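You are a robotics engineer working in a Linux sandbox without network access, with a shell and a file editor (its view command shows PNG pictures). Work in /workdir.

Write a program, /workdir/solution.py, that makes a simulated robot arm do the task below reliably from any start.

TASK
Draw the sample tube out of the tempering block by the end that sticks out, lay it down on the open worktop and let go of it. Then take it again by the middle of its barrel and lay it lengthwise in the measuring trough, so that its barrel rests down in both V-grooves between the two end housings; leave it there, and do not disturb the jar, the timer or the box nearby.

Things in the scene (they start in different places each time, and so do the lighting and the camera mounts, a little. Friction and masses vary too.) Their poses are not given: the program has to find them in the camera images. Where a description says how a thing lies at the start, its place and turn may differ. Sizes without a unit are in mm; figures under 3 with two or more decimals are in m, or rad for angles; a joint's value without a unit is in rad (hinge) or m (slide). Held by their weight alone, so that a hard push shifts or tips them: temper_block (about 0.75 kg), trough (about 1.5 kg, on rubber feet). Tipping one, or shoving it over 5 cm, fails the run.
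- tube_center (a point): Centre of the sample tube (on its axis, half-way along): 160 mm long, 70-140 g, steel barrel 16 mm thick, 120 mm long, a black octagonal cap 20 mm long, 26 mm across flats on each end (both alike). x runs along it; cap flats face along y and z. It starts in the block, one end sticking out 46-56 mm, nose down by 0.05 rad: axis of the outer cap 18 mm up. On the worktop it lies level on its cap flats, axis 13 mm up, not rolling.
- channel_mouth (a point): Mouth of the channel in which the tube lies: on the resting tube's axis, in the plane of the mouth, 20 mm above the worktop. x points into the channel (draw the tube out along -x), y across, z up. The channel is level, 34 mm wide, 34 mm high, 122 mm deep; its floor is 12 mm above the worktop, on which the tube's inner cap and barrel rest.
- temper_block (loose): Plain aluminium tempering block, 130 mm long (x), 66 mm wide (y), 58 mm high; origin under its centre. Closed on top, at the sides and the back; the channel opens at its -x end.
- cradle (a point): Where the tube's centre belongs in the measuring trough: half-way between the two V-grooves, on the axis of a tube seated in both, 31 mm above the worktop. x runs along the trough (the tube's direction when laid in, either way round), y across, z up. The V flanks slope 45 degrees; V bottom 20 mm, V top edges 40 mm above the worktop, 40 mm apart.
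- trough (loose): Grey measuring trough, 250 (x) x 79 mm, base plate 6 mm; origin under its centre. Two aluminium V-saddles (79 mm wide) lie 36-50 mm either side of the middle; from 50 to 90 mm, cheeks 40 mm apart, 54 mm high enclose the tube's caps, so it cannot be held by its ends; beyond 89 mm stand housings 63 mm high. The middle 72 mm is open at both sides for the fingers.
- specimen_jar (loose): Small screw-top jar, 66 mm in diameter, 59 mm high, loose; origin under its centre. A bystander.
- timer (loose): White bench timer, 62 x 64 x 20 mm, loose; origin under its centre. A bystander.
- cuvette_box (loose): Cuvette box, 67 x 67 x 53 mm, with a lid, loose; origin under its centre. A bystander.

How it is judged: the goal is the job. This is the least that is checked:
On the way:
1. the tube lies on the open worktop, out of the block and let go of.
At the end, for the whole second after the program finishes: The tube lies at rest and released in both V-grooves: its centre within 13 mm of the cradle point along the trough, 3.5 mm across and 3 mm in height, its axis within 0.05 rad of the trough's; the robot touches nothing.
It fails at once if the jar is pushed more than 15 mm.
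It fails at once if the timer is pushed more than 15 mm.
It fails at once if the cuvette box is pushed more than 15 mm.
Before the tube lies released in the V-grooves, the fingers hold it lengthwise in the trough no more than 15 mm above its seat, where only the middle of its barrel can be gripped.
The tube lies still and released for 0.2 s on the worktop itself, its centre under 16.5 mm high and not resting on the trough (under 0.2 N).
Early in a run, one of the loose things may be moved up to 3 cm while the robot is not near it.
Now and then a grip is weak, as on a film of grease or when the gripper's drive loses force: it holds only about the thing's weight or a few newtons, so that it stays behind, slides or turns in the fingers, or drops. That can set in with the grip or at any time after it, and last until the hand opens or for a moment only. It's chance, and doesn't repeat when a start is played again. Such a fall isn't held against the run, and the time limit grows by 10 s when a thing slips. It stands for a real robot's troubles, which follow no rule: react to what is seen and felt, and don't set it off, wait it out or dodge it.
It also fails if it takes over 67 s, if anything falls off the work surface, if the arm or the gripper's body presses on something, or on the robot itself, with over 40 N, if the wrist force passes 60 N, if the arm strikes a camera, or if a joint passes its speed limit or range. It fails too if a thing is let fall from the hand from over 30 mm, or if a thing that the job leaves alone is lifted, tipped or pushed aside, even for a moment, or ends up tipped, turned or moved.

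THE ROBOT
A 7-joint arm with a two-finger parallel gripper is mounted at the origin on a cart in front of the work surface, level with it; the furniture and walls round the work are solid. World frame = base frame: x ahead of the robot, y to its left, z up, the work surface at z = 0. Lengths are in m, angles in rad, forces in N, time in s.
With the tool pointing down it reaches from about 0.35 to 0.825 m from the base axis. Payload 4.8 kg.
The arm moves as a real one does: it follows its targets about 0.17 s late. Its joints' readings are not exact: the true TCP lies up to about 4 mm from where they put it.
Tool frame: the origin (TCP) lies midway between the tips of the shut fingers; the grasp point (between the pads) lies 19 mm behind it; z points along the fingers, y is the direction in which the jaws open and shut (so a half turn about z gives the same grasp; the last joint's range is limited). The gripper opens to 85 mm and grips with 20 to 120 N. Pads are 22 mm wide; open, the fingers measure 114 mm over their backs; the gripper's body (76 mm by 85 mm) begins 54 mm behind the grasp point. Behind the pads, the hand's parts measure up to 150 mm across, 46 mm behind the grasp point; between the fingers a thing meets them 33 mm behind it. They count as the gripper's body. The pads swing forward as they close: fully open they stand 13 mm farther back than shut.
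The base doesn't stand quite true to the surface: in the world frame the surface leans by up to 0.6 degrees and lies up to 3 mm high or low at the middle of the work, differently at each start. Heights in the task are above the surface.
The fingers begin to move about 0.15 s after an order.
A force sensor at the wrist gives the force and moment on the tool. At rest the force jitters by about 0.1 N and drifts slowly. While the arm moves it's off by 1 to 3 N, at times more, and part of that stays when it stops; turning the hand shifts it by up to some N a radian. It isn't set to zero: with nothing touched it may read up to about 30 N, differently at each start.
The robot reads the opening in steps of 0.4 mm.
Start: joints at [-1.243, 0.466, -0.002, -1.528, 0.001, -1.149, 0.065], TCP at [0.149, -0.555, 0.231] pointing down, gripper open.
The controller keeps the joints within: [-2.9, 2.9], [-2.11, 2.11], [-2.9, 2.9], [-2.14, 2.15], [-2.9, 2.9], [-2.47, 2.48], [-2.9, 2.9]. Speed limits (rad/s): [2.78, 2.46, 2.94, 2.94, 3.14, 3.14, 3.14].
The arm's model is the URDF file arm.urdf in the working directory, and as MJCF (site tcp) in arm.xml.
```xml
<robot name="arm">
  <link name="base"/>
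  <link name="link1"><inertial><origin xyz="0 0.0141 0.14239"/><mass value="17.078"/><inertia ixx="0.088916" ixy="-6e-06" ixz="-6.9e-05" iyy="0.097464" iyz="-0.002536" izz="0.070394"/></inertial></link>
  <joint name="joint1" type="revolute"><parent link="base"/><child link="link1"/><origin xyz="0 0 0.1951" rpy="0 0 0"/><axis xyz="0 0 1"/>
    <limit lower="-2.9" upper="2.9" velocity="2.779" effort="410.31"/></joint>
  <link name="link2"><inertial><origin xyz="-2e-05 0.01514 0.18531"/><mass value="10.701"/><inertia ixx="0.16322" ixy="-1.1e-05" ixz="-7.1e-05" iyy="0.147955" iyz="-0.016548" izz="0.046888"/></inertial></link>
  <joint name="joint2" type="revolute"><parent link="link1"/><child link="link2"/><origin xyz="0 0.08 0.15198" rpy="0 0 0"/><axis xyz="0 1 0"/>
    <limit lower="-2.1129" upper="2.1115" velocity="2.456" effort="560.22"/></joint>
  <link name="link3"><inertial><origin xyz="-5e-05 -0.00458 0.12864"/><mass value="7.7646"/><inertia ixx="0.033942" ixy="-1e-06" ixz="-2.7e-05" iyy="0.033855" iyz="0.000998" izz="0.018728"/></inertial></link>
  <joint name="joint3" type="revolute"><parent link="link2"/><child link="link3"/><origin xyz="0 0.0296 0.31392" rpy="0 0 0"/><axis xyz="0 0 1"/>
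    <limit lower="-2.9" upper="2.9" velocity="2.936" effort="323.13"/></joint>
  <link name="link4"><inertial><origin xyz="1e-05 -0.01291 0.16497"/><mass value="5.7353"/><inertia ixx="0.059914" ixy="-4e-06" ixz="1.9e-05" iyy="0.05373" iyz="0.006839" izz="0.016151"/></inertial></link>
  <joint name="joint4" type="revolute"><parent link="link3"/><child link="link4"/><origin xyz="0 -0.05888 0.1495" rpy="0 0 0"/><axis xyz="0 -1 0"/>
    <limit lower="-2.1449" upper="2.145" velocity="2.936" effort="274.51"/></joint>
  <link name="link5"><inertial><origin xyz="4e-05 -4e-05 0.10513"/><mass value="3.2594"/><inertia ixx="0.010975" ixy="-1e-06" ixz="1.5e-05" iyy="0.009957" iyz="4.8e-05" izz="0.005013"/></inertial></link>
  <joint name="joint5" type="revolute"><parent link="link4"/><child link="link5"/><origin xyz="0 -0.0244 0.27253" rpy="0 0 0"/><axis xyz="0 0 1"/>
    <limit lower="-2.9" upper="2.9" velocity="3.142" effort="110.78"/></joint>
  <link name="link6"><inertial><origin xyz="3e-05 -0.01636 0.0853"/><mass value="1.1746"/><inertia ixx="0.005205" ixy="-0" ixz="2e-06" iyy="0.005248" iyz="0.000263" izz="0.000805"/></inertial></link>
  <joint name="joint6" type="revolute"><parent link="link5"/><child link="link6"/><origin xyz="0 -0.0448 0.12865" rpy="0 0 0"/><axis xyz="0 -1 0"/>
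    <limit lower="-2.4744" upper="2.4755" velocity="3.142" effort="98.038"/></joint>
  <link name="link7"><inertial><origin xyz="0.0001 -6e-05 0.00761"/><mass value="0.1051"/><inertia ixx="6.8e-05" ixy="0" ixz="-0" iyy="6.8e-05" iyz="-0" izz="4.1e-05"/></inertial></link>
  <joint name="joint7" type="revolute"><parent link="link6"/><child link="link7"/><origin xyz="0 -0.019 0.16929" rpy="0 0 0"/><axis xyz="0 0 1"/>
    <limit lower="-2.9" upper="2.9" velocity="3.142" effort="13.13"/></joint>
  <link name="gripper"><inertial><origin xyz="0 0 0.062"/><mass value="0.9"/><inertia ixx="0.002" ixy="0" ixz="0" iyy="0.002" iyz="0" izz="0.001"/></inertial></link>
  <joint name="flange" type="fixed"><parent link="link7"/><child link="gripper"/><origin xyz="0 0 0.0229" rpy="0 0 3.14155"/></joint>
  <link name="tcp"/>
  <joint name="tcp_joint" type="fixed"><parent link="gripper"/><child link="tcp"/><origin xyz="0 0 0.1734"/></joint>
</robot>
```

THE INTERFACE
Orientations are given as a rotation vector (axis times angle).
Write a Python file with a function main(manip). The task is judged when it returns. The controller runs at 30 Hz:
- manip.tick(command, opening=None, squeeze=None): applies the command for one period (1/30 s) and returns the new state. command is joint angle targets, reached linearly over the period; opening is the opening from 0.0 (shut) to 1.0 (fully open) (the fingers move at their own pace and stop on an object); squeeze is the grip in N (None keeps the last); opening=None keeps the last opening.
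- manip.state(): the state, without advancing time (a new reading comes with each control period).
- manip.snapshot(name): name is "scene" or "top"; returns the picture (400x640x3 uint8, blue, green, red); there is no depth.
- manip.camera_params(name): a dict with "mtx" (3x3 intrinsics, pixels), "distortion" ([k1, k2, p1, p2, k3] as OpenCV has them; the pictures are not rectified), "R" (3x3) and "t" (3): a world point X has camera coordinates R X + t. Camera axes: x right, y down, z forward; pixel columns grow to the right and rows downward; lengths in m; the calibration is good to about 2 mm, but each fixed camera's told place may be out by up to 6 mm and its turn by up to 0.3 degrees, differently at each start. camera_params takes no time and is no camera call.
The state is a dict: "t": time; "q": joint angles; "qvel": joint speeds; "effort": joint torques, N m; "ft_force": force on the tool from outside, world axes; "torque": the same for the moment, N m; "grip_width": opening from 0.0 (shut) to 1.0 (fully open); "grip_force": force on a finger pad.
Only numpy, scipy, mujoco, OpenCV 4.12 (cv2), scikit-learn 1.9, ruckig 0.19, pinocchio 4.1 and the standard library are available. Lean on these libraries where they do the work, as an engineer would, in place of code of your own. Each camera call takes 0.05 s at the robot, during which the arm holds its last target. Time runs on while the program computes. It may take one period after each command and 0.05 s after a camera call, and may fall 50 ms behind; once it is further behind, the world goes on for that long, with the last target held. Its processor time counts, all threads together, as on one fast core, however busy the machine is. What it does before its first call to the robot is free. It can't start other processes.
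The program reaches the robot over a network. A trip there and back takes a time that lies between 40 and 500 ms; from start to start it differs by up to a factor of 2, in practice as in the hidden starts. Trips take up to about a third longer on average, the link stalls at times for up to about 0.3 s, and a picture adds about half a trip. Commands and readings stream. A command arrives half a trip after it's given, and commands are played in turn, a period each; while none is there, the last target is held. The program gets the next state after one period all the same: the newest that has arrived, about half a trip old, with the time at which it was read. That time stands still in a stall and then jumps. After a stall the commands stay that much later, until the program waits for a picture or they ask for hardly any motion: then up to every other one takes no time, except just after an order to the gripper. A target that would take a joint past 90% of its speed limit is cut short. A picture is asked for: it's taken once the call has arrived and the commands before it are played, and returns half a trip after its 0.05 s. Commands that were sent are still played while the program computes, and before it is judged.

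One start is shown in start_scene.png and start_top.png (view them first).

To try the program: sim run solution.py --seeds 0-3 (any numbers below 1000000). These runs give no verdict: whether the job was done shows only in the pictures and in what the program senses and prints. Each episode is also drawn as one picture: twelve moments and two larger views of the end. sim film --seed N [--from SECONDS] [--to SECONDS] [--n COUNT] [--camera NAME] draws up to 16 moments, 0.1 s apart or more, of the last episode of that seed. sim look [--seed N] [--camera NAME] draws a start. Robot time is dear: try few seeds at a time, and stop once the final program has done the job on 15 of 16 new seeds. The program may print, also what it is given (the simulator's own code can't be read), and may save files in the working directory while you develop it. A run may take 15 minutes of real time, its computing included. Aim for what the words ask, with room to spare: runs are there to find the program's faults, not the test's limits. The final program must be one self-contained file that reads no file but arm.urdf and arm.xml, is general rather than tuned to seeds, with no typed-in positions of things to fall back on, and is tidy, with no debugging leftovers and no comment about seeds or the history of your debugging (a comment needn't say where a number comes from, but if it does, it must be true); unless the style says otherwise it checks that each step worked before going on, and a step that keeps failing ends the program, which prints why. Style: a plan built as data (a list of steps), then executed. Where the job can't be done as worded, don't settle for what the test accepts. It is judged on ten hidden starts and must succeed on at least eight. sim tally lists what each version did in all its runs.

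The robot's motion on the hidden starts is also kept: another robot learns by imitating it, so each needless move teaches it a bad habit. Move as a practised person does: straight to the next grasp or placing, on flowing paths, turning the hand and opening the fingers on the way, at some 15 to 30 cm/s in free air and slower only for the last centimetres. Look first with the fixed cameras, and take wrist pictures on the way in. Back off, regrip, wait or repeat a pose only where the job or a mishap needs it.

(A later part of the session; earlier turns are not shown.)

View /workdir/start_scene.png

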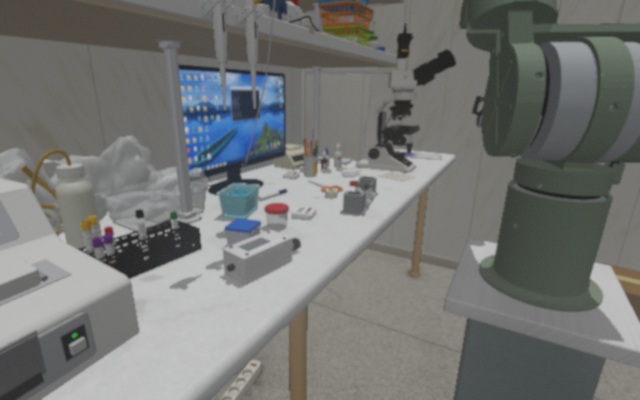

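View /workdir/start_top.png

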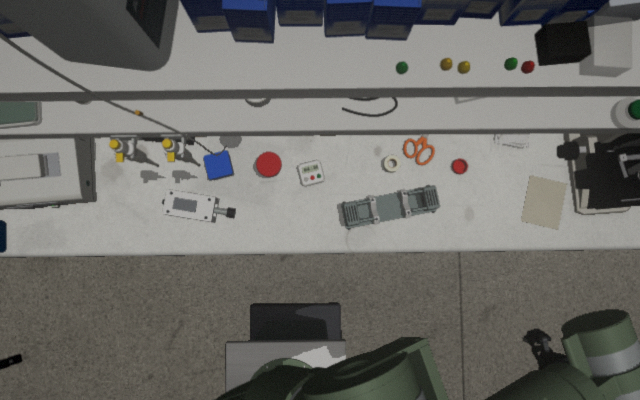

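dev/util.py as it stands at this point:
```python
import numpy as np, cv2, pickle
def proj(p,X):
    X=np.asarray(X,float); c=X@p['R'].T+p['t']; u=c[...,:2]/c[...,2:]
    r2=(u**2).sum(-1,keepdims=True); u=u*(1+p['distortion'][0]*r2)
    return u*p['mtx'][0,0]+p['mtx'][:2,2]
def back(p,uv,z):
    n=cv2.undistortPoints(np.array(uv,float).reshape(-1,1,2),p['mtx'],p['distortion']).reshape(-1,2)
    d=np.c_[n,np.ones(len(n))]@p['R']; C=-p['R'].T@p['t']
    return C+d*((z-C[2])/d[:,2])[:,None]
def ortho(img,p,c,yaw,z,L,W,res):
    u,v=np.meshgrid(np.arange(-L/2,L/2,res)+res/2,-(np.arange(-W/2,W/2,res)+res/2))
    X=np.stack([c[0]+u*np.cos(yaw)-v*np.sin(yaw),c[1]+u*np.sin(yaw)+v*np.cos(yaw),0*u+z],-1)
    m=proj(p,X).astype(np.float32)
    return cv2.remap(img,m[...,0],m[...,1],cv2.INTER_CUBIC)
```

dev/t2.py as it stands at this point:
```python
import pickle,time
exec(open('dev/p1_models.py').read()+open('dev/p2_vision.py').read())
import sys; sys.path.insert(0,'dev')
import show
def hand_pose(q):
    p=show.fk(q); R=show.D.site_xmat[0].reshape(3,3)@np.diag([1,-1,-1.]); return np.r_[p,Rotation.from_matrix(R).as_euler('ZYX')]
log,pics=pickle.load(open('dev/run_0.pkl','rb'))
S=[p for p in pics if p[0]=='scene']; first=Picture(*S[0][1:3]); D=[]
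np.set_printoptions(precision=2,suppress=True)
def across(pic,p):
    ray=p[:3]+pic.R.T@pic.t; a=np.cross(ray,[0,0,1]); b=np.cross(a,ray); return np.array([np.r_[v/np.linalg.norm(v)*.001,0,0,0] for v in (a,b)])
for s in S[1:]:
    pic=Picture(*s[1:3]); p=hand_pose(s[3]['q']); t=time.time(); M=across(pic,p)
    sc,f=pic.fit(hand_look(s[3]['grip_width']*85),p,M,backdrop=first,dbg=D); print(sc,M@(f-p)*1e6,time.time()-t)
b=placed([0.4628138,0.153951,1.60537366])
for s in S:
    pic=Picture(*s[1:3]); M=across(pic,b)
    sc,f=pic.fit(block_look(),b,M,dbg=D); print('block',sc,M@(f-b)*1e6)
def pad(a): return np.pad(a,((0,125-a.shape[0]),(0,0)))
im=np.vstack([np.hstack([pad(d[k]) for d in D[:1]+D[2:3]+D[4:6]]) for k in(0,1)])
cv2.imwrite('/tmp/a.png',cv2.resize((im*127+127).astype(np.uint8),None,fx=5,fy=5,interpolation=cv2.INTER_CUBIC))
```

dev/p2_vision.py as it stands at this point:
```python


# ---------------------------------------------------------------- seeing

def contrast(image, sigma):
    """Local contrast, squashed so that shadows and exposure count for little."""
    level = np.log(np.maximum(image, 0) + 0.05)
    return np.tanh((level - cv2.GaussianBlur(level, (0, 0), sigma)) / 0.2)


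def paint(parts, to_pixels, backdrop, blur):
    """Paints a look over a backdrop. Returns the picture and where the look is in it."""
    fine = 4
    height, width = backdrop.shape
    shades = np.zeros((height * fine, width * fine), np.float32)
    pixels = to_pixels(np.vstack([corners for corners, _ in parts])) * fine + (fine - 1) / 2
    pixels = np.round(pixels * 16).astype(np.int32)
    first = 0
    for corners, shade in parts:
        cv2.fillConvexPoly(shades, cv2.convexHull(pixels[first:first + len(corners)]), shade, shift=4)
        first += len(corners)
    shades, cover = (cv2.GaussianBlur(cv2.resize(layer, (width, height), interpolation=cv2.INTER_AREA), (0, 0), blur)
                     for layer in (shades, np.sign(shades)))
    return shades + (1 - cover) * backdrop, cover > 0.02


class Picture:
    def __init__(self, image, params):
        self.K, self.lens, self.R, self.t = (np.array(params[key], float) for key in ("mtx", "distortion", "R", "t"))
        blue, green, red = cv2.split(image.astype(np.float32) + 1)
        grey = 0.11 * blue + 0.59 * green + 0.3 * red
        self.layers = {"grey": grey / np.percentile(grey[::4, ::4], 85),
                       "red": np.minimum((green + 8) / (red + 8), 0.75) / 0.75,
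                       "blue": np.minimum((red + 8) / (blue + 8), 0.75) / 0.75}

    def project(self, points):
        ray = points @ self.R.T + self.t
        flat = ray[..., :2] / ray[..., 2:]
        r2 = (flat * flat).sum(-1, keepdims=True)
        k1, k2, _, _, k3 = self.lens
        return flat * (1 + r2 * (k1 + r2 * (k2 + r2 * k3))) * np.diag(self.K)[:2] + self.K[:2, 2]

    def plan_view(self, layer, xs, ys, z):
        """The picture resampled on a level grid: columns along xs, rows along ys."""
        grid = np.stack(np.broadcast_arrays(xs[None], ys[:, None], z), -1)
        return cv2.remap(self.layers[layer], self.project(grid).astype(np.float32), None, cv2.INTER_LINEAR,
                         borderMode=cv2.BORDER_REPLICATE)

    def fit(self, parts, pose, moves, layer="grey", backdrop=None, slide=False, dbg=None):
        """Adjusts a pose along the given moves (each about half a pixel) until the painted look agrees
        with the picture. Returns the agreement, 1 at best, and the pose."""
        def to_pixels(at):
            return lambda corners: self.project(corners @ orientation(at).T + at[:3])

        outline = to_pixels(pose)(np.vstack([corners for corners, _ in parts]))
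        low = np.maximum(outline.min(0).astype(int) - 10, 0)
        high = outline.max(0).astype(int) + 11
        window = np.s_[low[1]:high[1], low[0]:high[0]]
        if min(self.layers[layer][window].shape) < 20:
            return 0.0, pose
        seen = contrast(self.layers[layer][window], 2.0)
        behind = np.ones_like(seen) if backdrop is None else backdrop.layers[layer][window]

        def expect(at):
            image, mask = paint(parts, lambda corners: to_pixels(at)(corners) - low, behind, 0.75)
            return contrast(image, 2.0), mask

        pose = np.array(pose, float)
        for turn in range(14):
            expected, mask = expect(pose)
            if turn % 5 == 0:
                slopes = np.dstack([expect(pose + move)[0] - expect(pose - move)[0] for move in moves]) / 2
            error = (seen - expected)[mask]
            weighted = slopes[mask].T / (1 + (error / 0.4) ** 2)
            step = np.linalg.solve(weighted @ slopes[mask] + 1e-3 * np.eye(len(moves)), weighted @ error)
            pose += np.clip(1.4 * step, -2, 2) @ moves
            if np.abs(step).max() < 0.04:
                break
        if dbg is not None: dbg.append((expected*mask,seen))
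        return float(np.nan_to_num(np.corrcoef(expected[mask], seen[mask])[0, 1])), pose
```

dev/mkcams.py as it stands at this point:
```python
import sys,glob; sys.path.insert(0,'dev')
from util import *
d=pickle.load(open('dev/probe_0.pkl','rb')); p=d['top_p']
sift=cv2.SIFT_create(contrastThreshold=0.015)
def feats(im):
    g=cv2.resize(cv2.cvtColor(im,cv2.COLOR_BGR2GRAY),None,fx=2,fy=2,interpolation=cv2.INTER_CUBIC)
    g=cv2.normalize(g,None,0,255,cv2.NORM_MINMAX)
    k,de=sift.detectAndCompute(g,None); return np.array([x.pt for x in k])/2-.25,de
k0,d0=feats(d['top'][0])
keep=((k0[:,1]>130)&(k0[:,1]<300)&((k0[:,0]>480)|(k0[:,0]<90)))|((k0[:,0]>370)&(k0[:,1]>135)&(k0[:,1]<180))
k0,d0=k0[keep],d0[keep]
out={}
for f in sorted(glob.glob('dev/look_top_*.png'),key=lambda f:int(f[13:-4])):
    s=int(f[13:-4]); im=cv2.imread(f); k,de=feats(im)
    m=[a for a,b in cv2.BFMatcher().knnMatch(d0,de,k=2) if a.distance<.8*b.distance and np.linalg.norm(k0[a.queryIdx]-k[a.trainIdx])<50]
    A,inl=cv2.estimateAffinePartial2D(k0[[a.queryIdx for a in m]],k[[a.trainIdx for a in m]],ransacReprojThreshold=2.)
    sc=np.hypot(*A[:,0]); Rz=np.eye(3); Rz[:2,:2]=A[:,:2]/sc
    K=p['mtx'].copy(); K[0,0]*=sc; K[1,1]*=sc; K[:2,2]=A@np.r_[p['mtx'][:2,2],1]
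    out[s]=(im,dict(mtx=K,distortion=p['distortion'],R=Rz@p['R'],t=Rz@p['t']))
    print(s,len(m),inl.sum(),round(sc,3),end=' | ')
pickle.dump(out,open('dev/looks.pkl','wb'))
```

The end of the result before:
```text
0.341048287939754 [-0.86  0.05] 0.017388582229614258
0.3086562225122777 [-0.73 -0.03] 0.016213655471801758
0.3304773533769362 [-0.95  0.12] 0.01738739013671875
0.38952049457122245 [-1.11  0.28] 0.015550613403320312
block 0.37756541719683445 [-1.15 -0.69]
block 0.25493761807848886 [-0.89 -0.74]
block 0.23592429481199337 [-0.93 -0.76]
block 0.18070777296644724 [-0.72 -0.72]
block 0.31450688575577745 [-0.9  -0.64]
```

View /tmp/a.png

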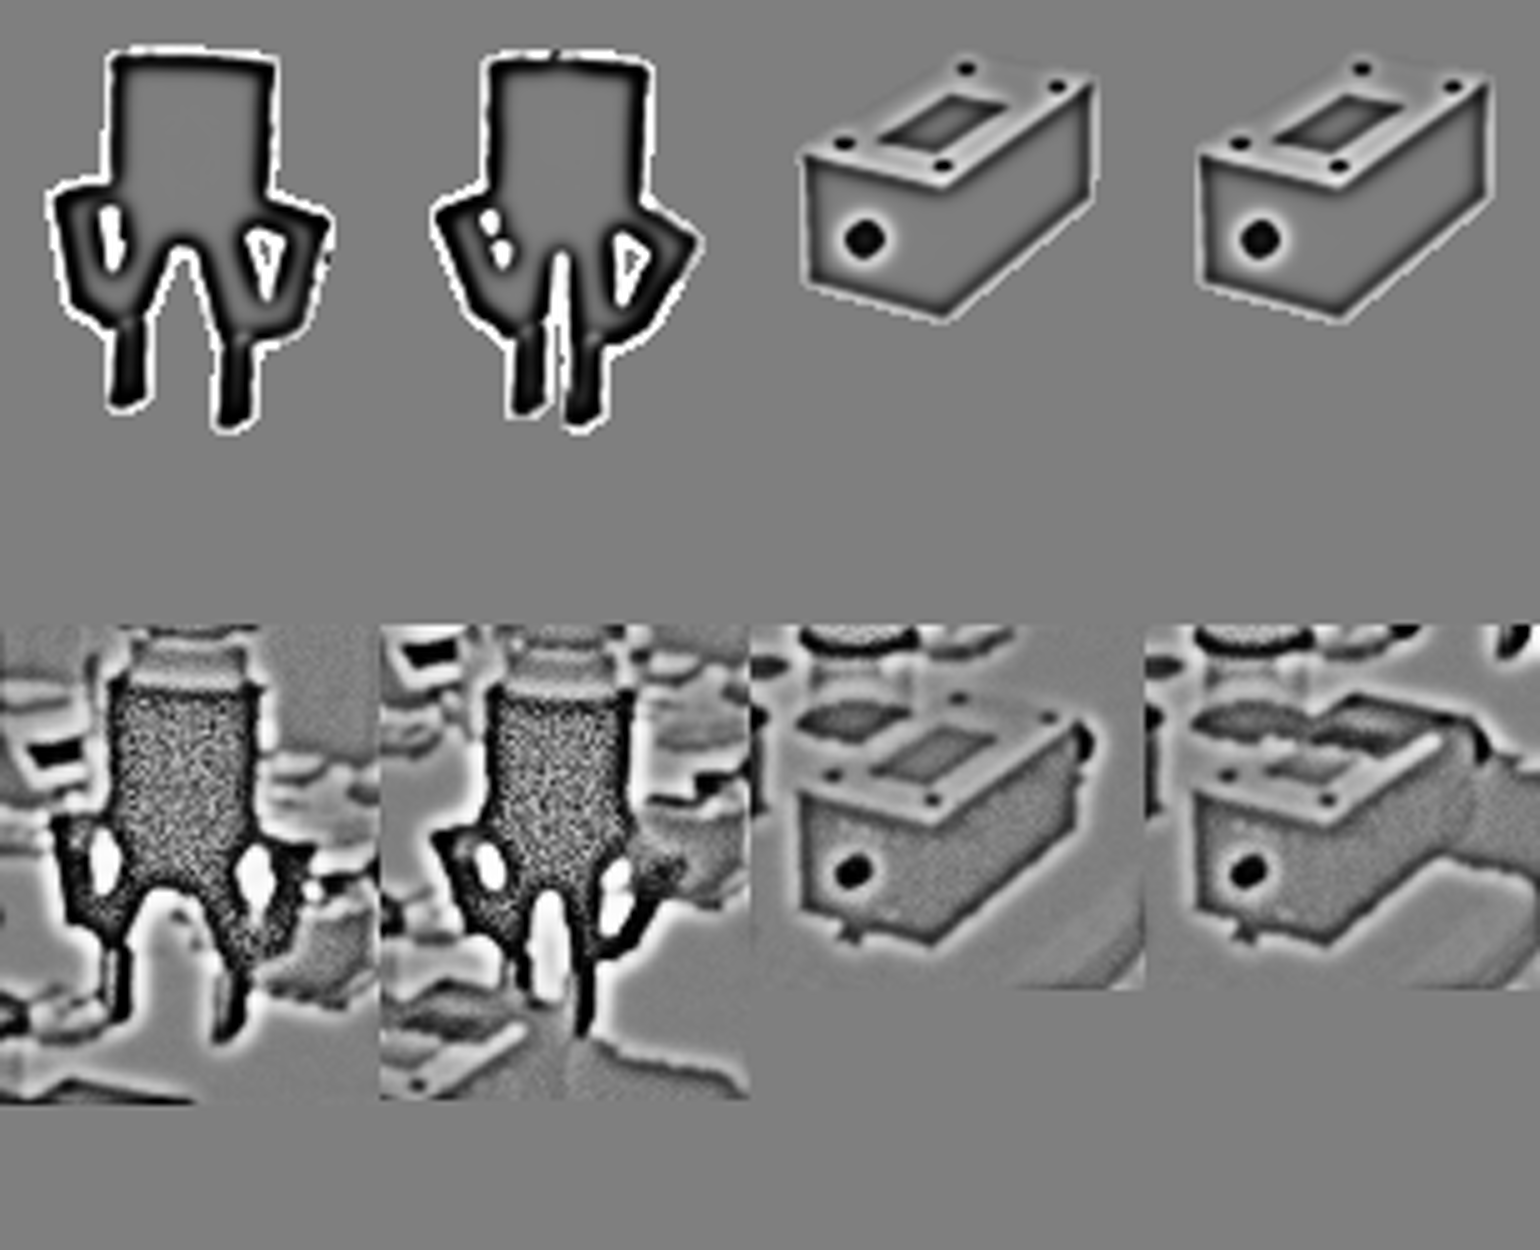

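```bash
cd /workdir; python - <<'E'
s=open('dev/p2_vision.py').read()
s=s.replace("np.maximum(image, 0) + 0.05","image + 0.2").replace("sigma)) / 0.2)","sigma)) / 0.17)")
s=s.replace("backdrop=None, slide=False, dbg=None","backdrop=None, slack=3, dbg=None")
s=s.replace("astype(int) - 10, 0)","astype(int) - slack - 6, 0)").replace("astype(int) + 11","astype(int) + slack + 7")
s=s.replace("""        pose = np.array(pose, float)
""","""        expected, mask = expect(pose)
        match = cv2.matchTemplate(seen, (expected * mask)[slack:-slack, slack:-slack], cv2.TM_CCORR)
        shift = np.array(cv2.minMaxLoc(match)[3]) - slack
        pixels_per_move = self.project(pose[:3] + moves[:2, :3]) - self.project(pose[:3])
        pose = pose + np.linalg.solve(pixels_per_move.T, shift) @ moves[:2]
""")
open('dev/p2_vision.py','w').write(s)
E
sed -i 's/backdrop=first,/backdrop=first,slack=8,/; s/b,M,dbg/b,M,slack=8,dbg/' dev/t2.py; python dev/t2.py
cat > dev/t3.py <<'E'
exec(open('dev/t2.py').read().split("for s in S[1:]")[0])
from scipy.optimize import minimize
names='R ztop zbot px py pz d1 r1 d2 r2 d3 r3 d4 r4 padw shade padshade blur'.split()
x0=np.array([38,172,108,30,22,90,19,5,13,5.5,13,5.5,9,6,7.5,14,40,7.5])
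def hand_look(gap,x):
    R,ztop,zbot,px,py,pz,d1,r1,d2,r2,d3,r3,d4,r4,padw,sh,ps,_=x; sh/=100; ps/=100
    palm, inner, outer, knuckle, drive = finger_joints(gap)
    parts = hull([(u, v, z) for z in (ztop,200) for u, v in ring(32, 16)], 0.4)
    parts = hull([(u, v, z) for z in (zbot, ztop) for u, v in ring(R, 16)], sh)+parts
    parts += cuboid((-px, px), (-py, py), (pz, 110), sh, sh)
    links = [(palm, inner, d1, r1), (inner, outer, d2, r2), (outer, knuckle, d3, r3), (knuckle, drive, d4, r4)]
    for side in SIDES:
        parts += cuboid((-11, 11), (side * gap / 2, side * (gap / 2 + padw)), inner[1] - (44.5, 4), ps, ps)
        for a, b, depth, radius in links:
            ends = [end + corner for end in (a, b) for corner in ring(radius, 8)]
            parts += hull([(x, side * y, z) for x in (-depth, depth) for y, z in ends], sh)
    return parts
_paint=paint
PP=[(Picture(*s[1:3]),hand_pose(s[3]['q']),s[3]['grip_width']*85) for s in S[1:]]
def ev(x,dbg=None):
    global paint
    paint=lambda a,b,c,d:_paint(a,b,c,x[-1]/10)
    return [(lambda r:(r[0],*(across(pic,p)@(r[1]-p)*1e6)))(pic.fit(hand_look(g,x),p,across(pic,p),backdrop=first,slack=8,dbg=dbg)) for pic,p,g in PP]
x=x0.astype(float); best=np.mean([r[0] for r in ev(x)])
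for st in(2,2,1,1,.5):
    for i in range(len(x)):
        for sg in(1,-1):
            while True:
                y=x.copy(); y[i]+=sg*st*(3 if i==16 else 1)
                if y[i]<1: break
                v=np.mean([r[0] for r in ev(y)])
                if v>best+3e-4: x,best=y,v
                else: break
print(best,dict(zip(names,x.tolist()))); print(np.array(ev(x,D)))
def pad(a): return np.pad(a,((0,135-a.shape[0]),(0,0)))
im=np.vstack([np.hstack([pad(d[k]) for d in D]) for k in(0,1)])
cv2.imwrite('/tmp/a.png',cv2.resize((im*127+127).astype(np.uint8),None,fx=5,fy=5,interpolation=cv2.INTER_CUBIC))
E
python dev/t3.py
```

View /tmp/a.png

```text
0.5557652595553539 [-4.73  0.17] 0.019681215286254883
0.5148783115914465 [-4.91  2.39] 0.01558542251586914
0.5227653584018926 [-4.72  2.66] 0.018868207931518555
0.545543470695861 [-5.2   2.67] 0.015888452529907227
block 0.7819428880337415 [-6.   -3.96]
block 0.653453029849985 [-4.64 -4.11]
block 0.6436317780614641 [-4.63 -4.12]
block 0.6505255612876643 [-5.96 -4.09]
block 0.785366825837391 [-6.05 -4.  ]
0.8044809884255981 {'R': 37.0, 'ztop': 174.0, 'zbot': 97.0, 'px': 25.0, 'py': 20.0, 'pz': 78.0, 'd1': 14.5, 'r1': 5.0, 'd2': 3.0, 'r2': 6.5, 'd3': 12.0, 'r3': 5.5, 'd4': 1.0, 'r4': 4.0, 'padw': 9.5, 'shade': 5.0, 'padshade': 34.0, 'blur': 14.0}
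[[ 0.83 -4.81  1.87]
 [ 0.81 -4.92  2.13]
 [ 0.81 -4.92  2.02]
 [ 0.77 -4.75  2.27]]
```

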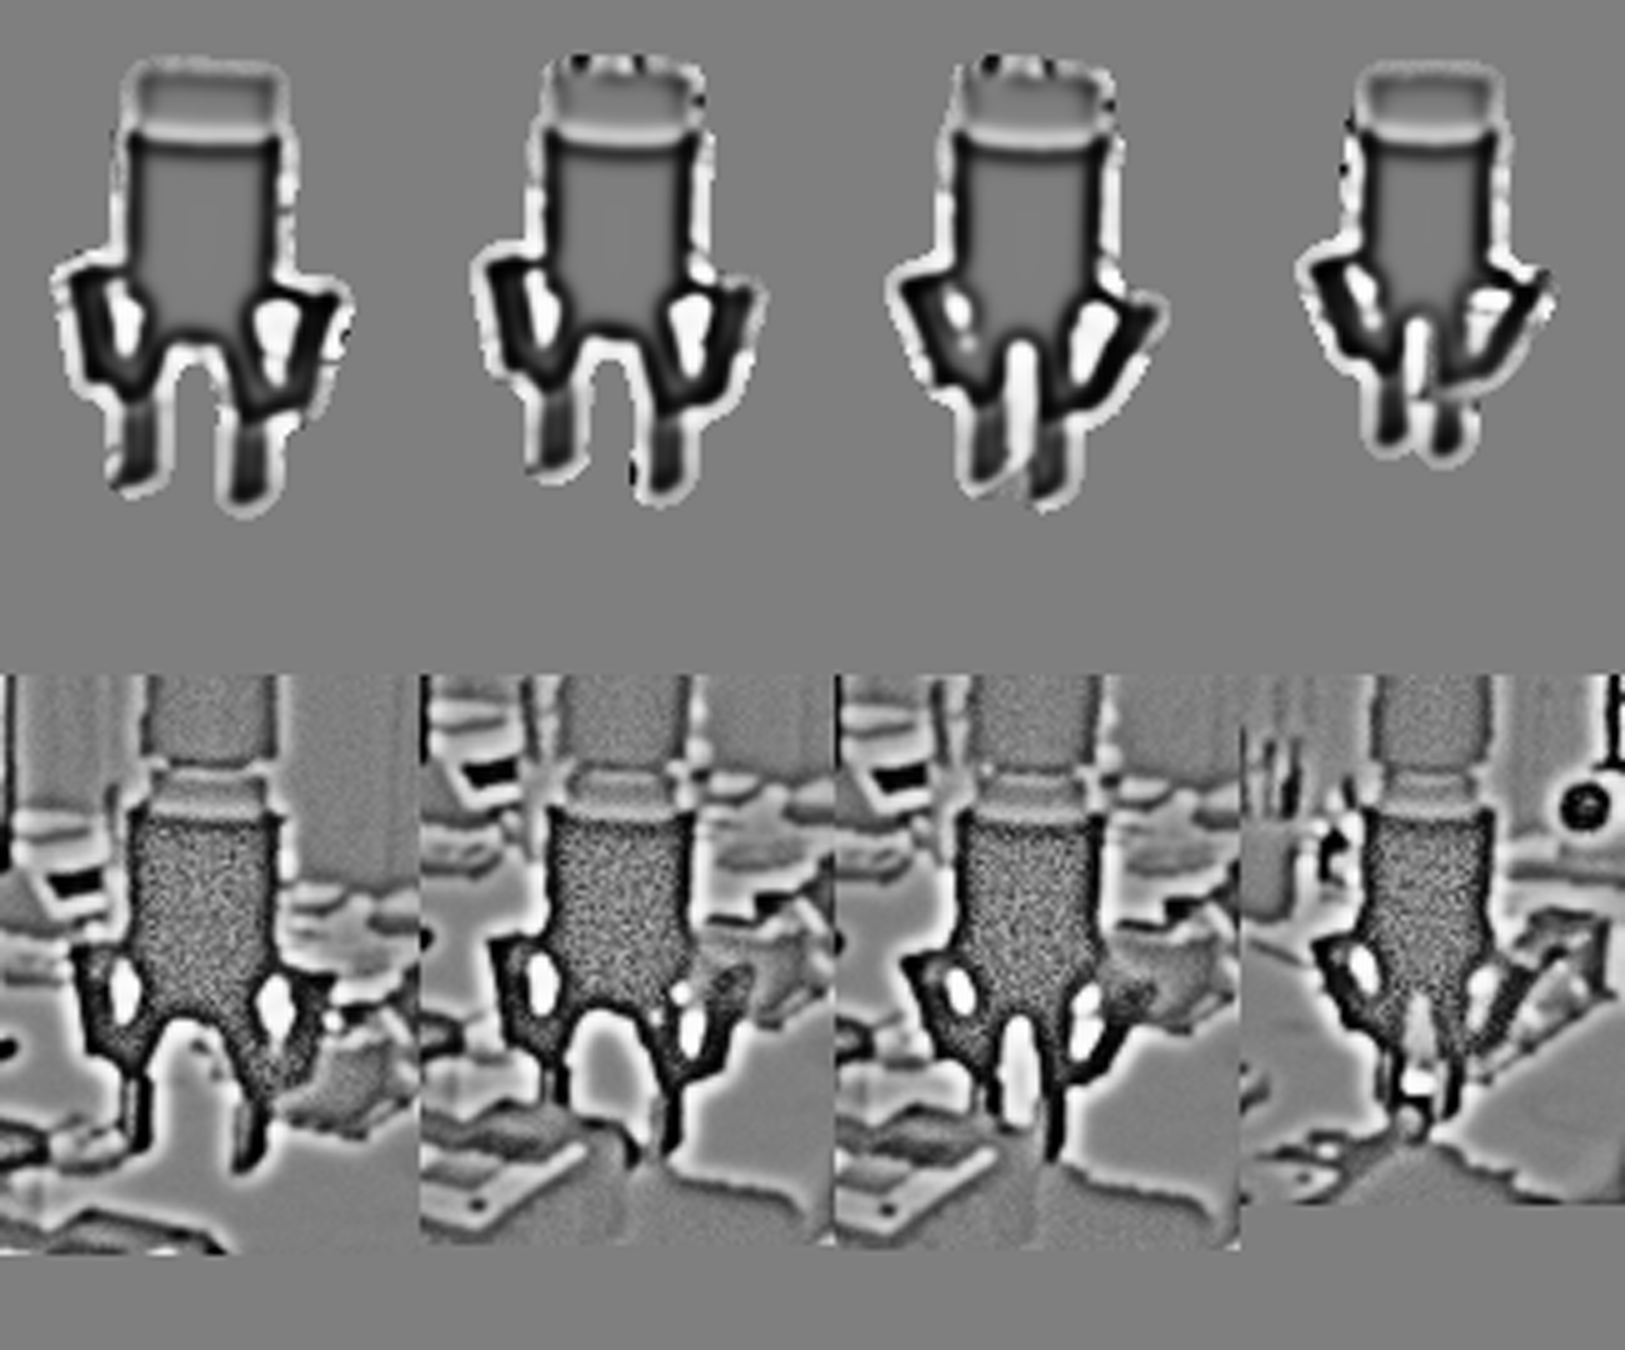

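```bash
cd /workdir; cat > dev/t4.py <<'E'
exec(open('dev/t3.py').read().split("x=x0.astype")[0])
x=np.array([37,173.4,97,25,20,78,14.5,5,3,6.5,12,5.5,1,4,9.5,5,34,14.])
paint=lambda a,b,c,d:_paint(a,b,c,1.3)
pic,p,g=PP[3]; M=across(pic,p); sc,f=pic.fit(hand_look(g,x),p,M,backdrop=first,slack=8)
ims=[]
for k,(pic,p,g) in ((4,PP[3]),(2,PP[1])):
  sc,f=pic.fit(hand_look(g,x),p,M,backdrop=first,slack=8)
  for up in(None,8,2):
    c=pic.project(f[:3]).astype(int); u0,v0=c-[25,28]
    im=cv2.resize((255*(S[k][1][v0:v0+48,u0:u0+44]/255)**.7).astype(np.uint8),None,fx=14,fy=14,interpolation=cv2.INTER_CUBIC)
    if up:
        parts=[(c+[0,0,up/1000-.013],s) for c,s in tube_look()]
        for prt,col in((parts[2:3]+parts[0:1]+parts[4:5],(0,0,255)),(hand_look(g,x)[4:6]+hand_look(g,x)[10:12],(0,255,0))):
            for cs,_ in prt: cv2.polylines(im,[cv2.convexHull(((pic.project(cs@orientation(f).T+f[:3])-[u0,v0]+.5)*14).astype(np.int32))],1,col)
    ims.append(im)
cv2.imwrite('/tmp/a.png',np.vstack([np.hstack(ims[:3]),np.hstack(ims[3:])]))
b=placed([0.4628138,0.153951,1.60537366])
T=[p for p in pics if p[0]=='top']
for bl in(.6,.8,1,1.2,1.4,1.6):
    paint=lambda a,b,c,d:_paint(a,b,c,bl)
    pic=Picture(*S[0][1:3]); M=across(pic,b); sc,f=pic.fit(block_look(),b,M,slack=8); print(bl,sc,M@(f-b)*1e6,end=' ')
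    pic=Picture(*T[0][1:3]); M=np.eye(6)[[0,1,3]]*[[.001],[.001],[.015]]; sc,f=pic.fit(block_look(),b,M); print(sc,(f-b)*1000)
E
python dev/t4.py
```

View /tmp/a.png

```text
0.6 0.7423481753612287 [-6.27 -4.04] 0.8059218644708331 [0.21 0.65 0.   0.95 0.   0.  ]
0.8 0.792263783960795 [-5.95 -3.92] 0.779388517500966 [ 0.14 -0.03  0.    0.84  0.    0.  ]
1 0.8190814928615108 [-5.53 -3.83] 0.7025153035443373 [0.21 2.21 0.   6.9  0.   0.  ]
1.2 0.8285098127877282 [-5.13 -3.75] 0.6059025193074136 [0.08 4.02 0.   7.96 0.   0.  ]
1.4 0.8204062355034581 [-4.64 -3.65] 0.49519070903860407 [ 0.31 -1.25  0.    3.12  0.    0.  ]
1.6 0.79818160102976 [-4.23 -3.51] 0.5447255096857706 [  0.48   0.16   0.   -15.51   0.     0.  ]
```

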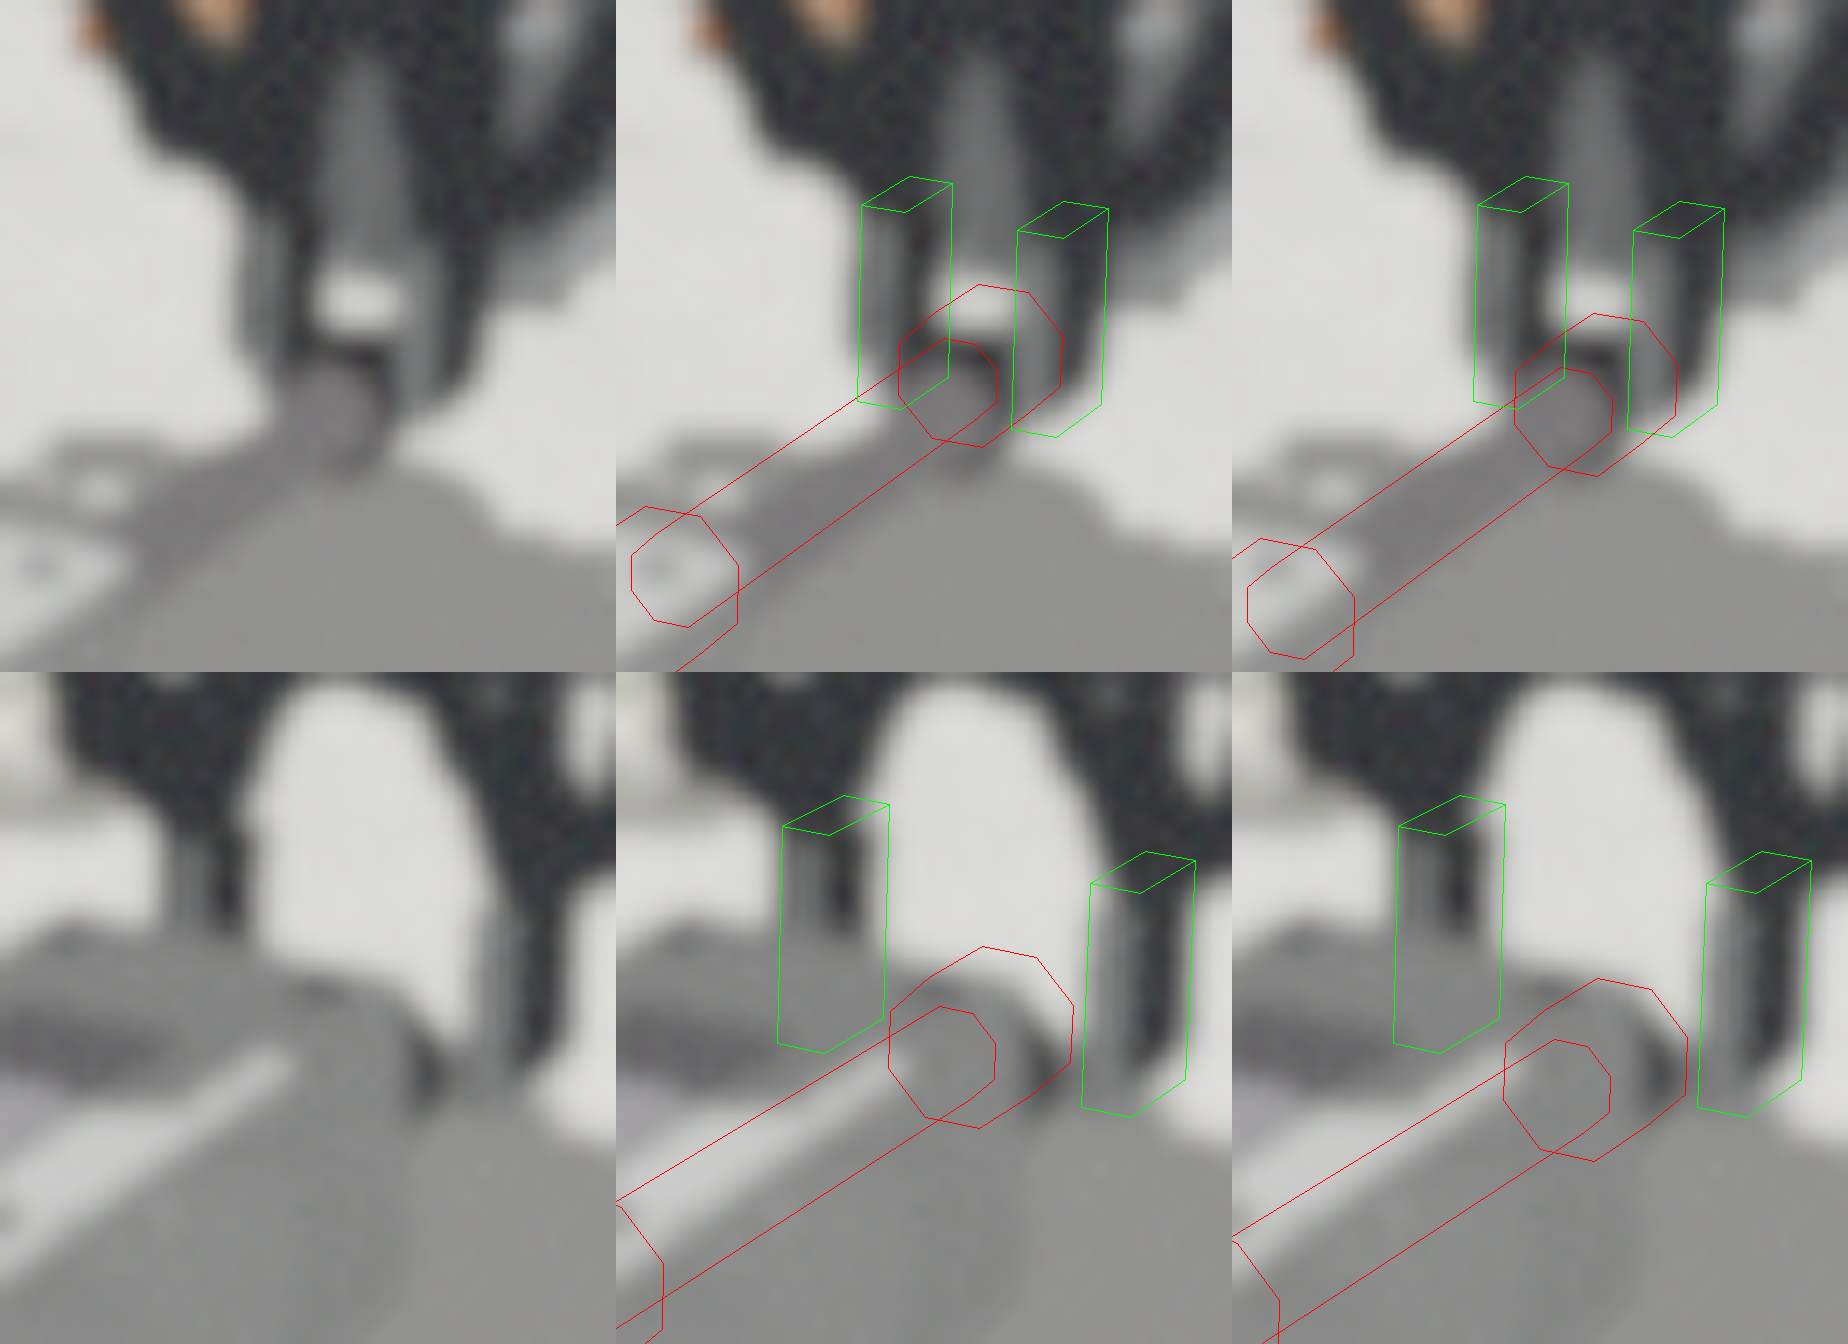

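```bash
cd /workdir; cat > dev/t5.py <<'E'
exec(open('dev/t2.py').read().split("for s in S[1:]")[0])
T=[p for p in pics if p[0]=='top']
ims=[]
def view(s,O,U,V,lab):
    pic=Picture(*s[1:3]); u,v=np.meshgrid(np.arange(-450,450)*.0003,np.arange(-300,300)*.0003)
    im=cv2.remap(s[1],pic.project(O+u[...,None]*U+v[...,None]*V).astype(np.float32),None,cv2.INTER_CUBIC); im=(255*(im/255)**.7).astype(np.uint8)
    for k in range(-13,14): cv2.line(im,(int(450+k*33.33),290),(int(450+k*33.33),300),(0,0,255)); cv2.putText(im,str(k),(int(445+k*33.33),315),0,.35,(0,0,255))
    for k in range(-8,9): cv2.line(im,(445,int(300+k*33.33)),(455,int(300+k*33.33)),(0,0,255))
    return im
for s in (T[1],T[4]):
    show.fk(s[3]['q']); O=show.D.xpos[6].copy(); R=show.D.xmat[6].reshape(3,3).copy(); print(O,R)
    ims.append(np.hstack([view(s,O+[0,0,h],R[:,1],R[:,0],'') for h in(0,.04)]))
s=S[4]; show.fk(s[3]['q']); O=show.D.xpos[6].copy(); R=show.D.xmat[6].reshape(3,3).copy()
ims.append(np.hstack([view(s,O,R[:,1],R[:,2],''),view(s,O+R[:,1]*.1,R[:,0],R[:,2],'')]))
cv2.imwrite('/tmp/a.png',np.vstack(ims))
E
python dev/t5.py
```

View /tmp/a.png

```text
[0.47 0.04 0.43] [[-1.   -0.07 -0.  ]
 [-0.07  1.    0.05]
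 [-0.    0.05 -1.  ]]
[ 0.47 -0.06  0.39] [[-1.    0.08 -0.  ]
 [ 0.08  1.    0.  ]
 [ 0.    0.   -1.  ]]
```

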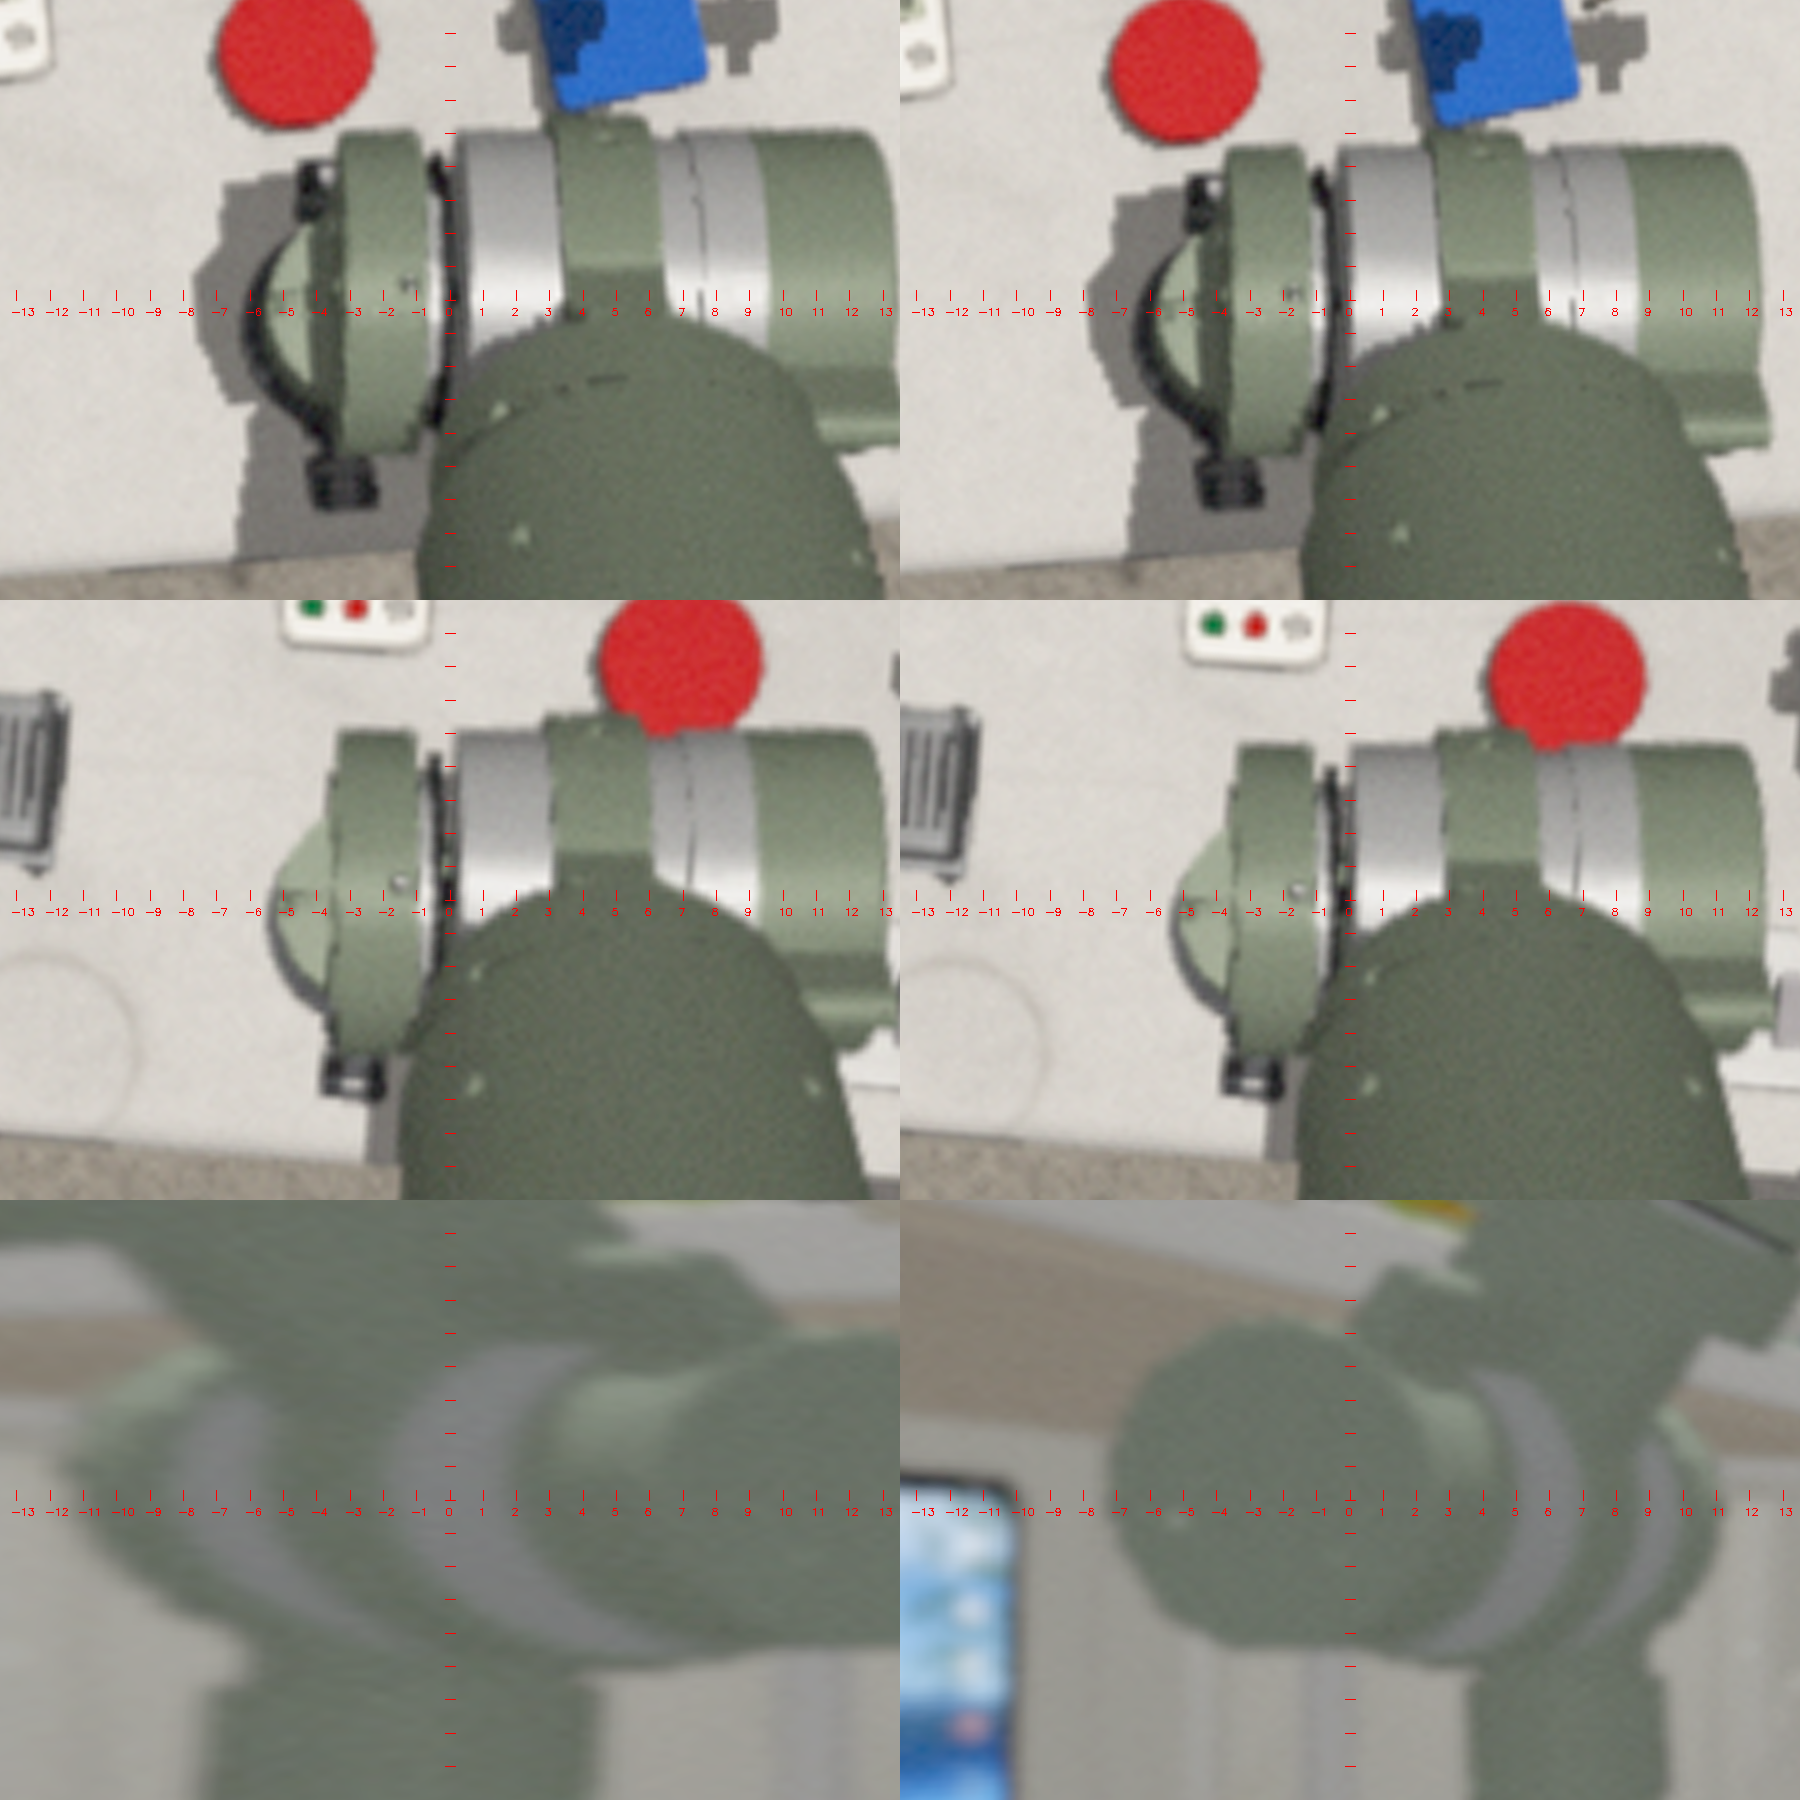

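```bash
cd /workdir; cat > dev/t6.py <<'E'
import numpy as np
exec(open('dev/motion.py').read())
class M:
    def state(s): return {'q':[-1.243, 0.466, -0.002, -1.528, 0.001, -1.149, 0.065]}
a=Arm(M()); np.set_printoptions(precision=3,suppress=True)
q0=a.q
for p in np.linspace(a.pose,[.45,0,.1,-1.57,0,0],30): q0=a.solve(p,q0)
for r in(.43,.40,.37):
  for q3 in(-.6,-.4,-.2,0,.2,.4,.6):
    q=q0.copy()
    for k in np.linspace(0,1,10): q[2]=q3*k; q=a.solve(np.array([r,0,.005,-1.57,0,0]),q)
    print(r,q)
E
python dev/t6.py
```

```text
0.43 [ 0.498  0.851 -0.6   -1.879  0.767 -0.658  0.992]
0.43 [ 0.379  0.74  -0.4   -1.946  0.52  -0.557  1.194]
0.43 [ 0.241  0.653 -0.2   -2.026  0.261 -0.487  1.419]
0.43 [ 0.087  0.586  0.    -2.112 -0.    -0.443  1.657]
0.43 [-0.078  0.539  0.2   -2.2   -0.251 -0.423  1.893]
0.43 [-0.25   0.51   0.4   -2.282 -0.477 -0.427  2.113]
0.43 [-0.421  0.5    0.6   -2.353 -0.666 -0.453  2.305]
0.4 [ 0.513  0.82  -0.6   -1.955  0.793 -0.618  0.955]
0.4 [ 0.391  0.709 -0.4   -2.023  0.542 -0.514  1.167]
0.4 [ 0.25   0.622 -0.2   -2.103  0.275 -0.441  1.408]
0.4 [ 0.094  0.555  0.    -2.192 -0.    -0.394  1.664]
0.4 [-0.076  0.507  0.2   -2.283 -0.268 -0.373  1.92 ]
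0.4 [-0.252  0.477  0.4   -2.366 -0.51  -0.375  2.157]
0.4 [-0.426  0.466  0.6   -2.437 -0.708 -0.4    2.36 ]
0.37 [ 0.528  0.79  -0.6   -2.03   0.824 -0.578  0.913]
0.37 [ 0.403  0.679 -0.4   -2.097  0.569 -0.471  1.136]
0.37 [ 0.26   0.592 -0.2   -2.179  0.292 -0.395  1.393]
0.37 [ 0.101  0.525  0.    -2.271 -0.    -0.345  1.672]
0.37 [-0.072  0.477  0.2   -2.365 -0.293 -0.321  1.955]
0.37 [-0.253  0.446  0.4   -2.451 -0.559 -0.322  2.217]
0.37 [-0.432  0.434  0.6   -2.522 -0.771 -0.347  2.434]
```

```bash
cd /workdir; python - <<'E'
import sys; sys.path.insert(0,'dev')
from util import *
d=pickle.load(open('dev/probe_0.pkl','rb')); p,s=d['top_p'],d['scene_p']
im=cv2.resize((255*(d['scene'][0][:200,:480]/255)**.7).astype(np.uint8),None,fx=3.5,fy=3.5,interpolation=cv2.INTER_CUBIC)
for z in(.35,.4,.45,.5,.55,.6):
    e=back(p,[[320,133]],z)[0]; L=np.c_[np.full(30,e[0]),np.linspace(-.9,.5,30),np.full(30,z)]
    u=(proj(s,L)*3.5).astype(np.int32); cv2.polylines(im,[u],0,(0,0,255)); cv2.putText(im,f'{z} x={e[0]:.3f}',tuple(u[12]),0,.6,(0,255,255))
    print(z,e,back(p,[[172,150]],z))
cv2.imwrite('/tmp/a.png',im)
E
```

View /tmp/a.png

```text
0.35 [ 0.63090021 -0.0997424   0.35      ] [[0.60086275 0.19156626 0.35      ]]
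0.4 [ 0.62058197 -0.09851109  0.4       ] [[0.59203815 0.1783121  0.4       ]]
0.45 [ 0.61026374 -0.09727979  0.45      ] [[0.58321354 0.16505794 0.45      ]]
0.5 [ 0.5999455  -0.09604848  0.5       ] [[0.57438893 0.15180377 0.5       ]]
0.55 [ 0.58962727 -0.09481717  0.55      ] [[0.56556433 0.13854961 0.55      ]]
0.6 [ 0.57930903 -0.09358586  0.6       ] [[0.55673972 0.12529545 0.6       ]]
```

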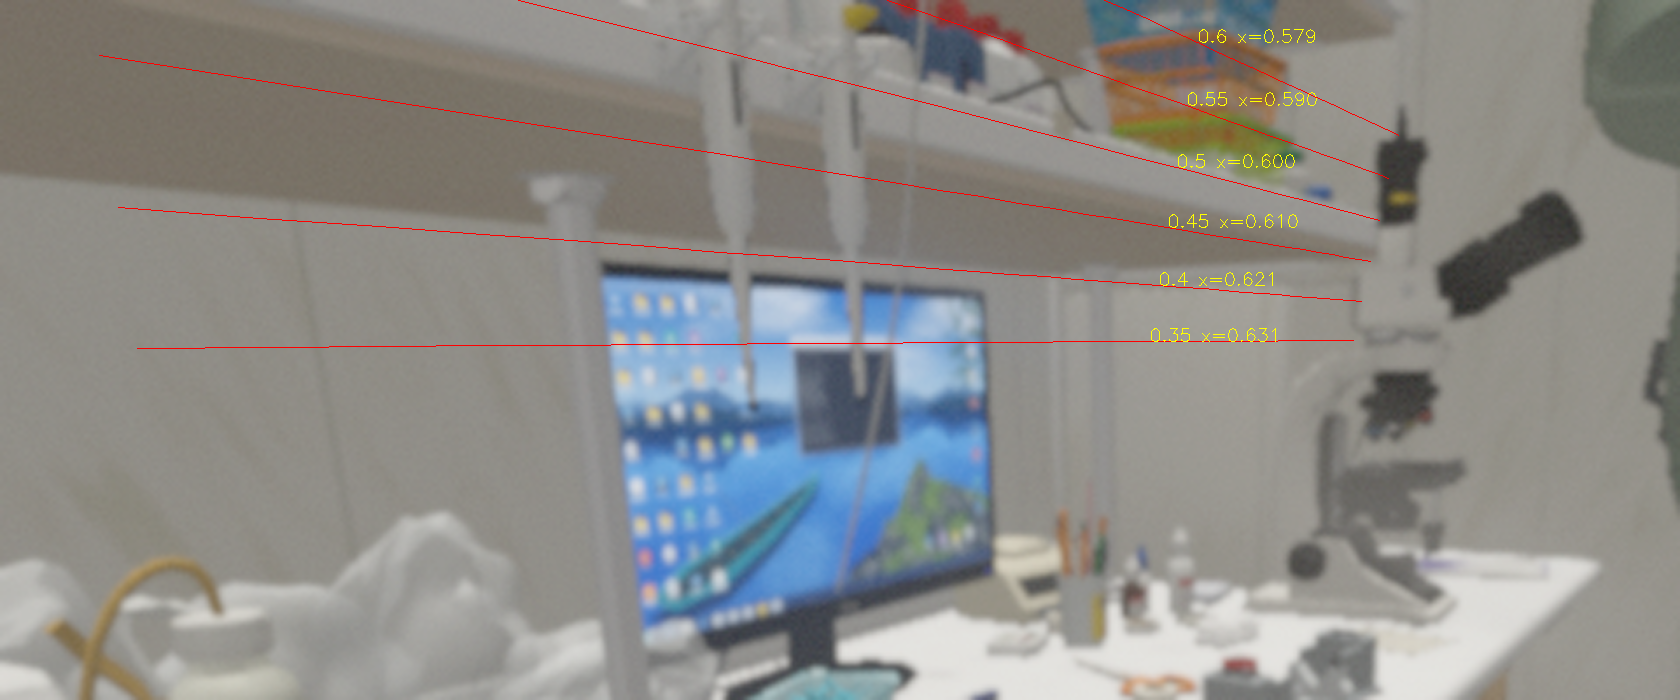

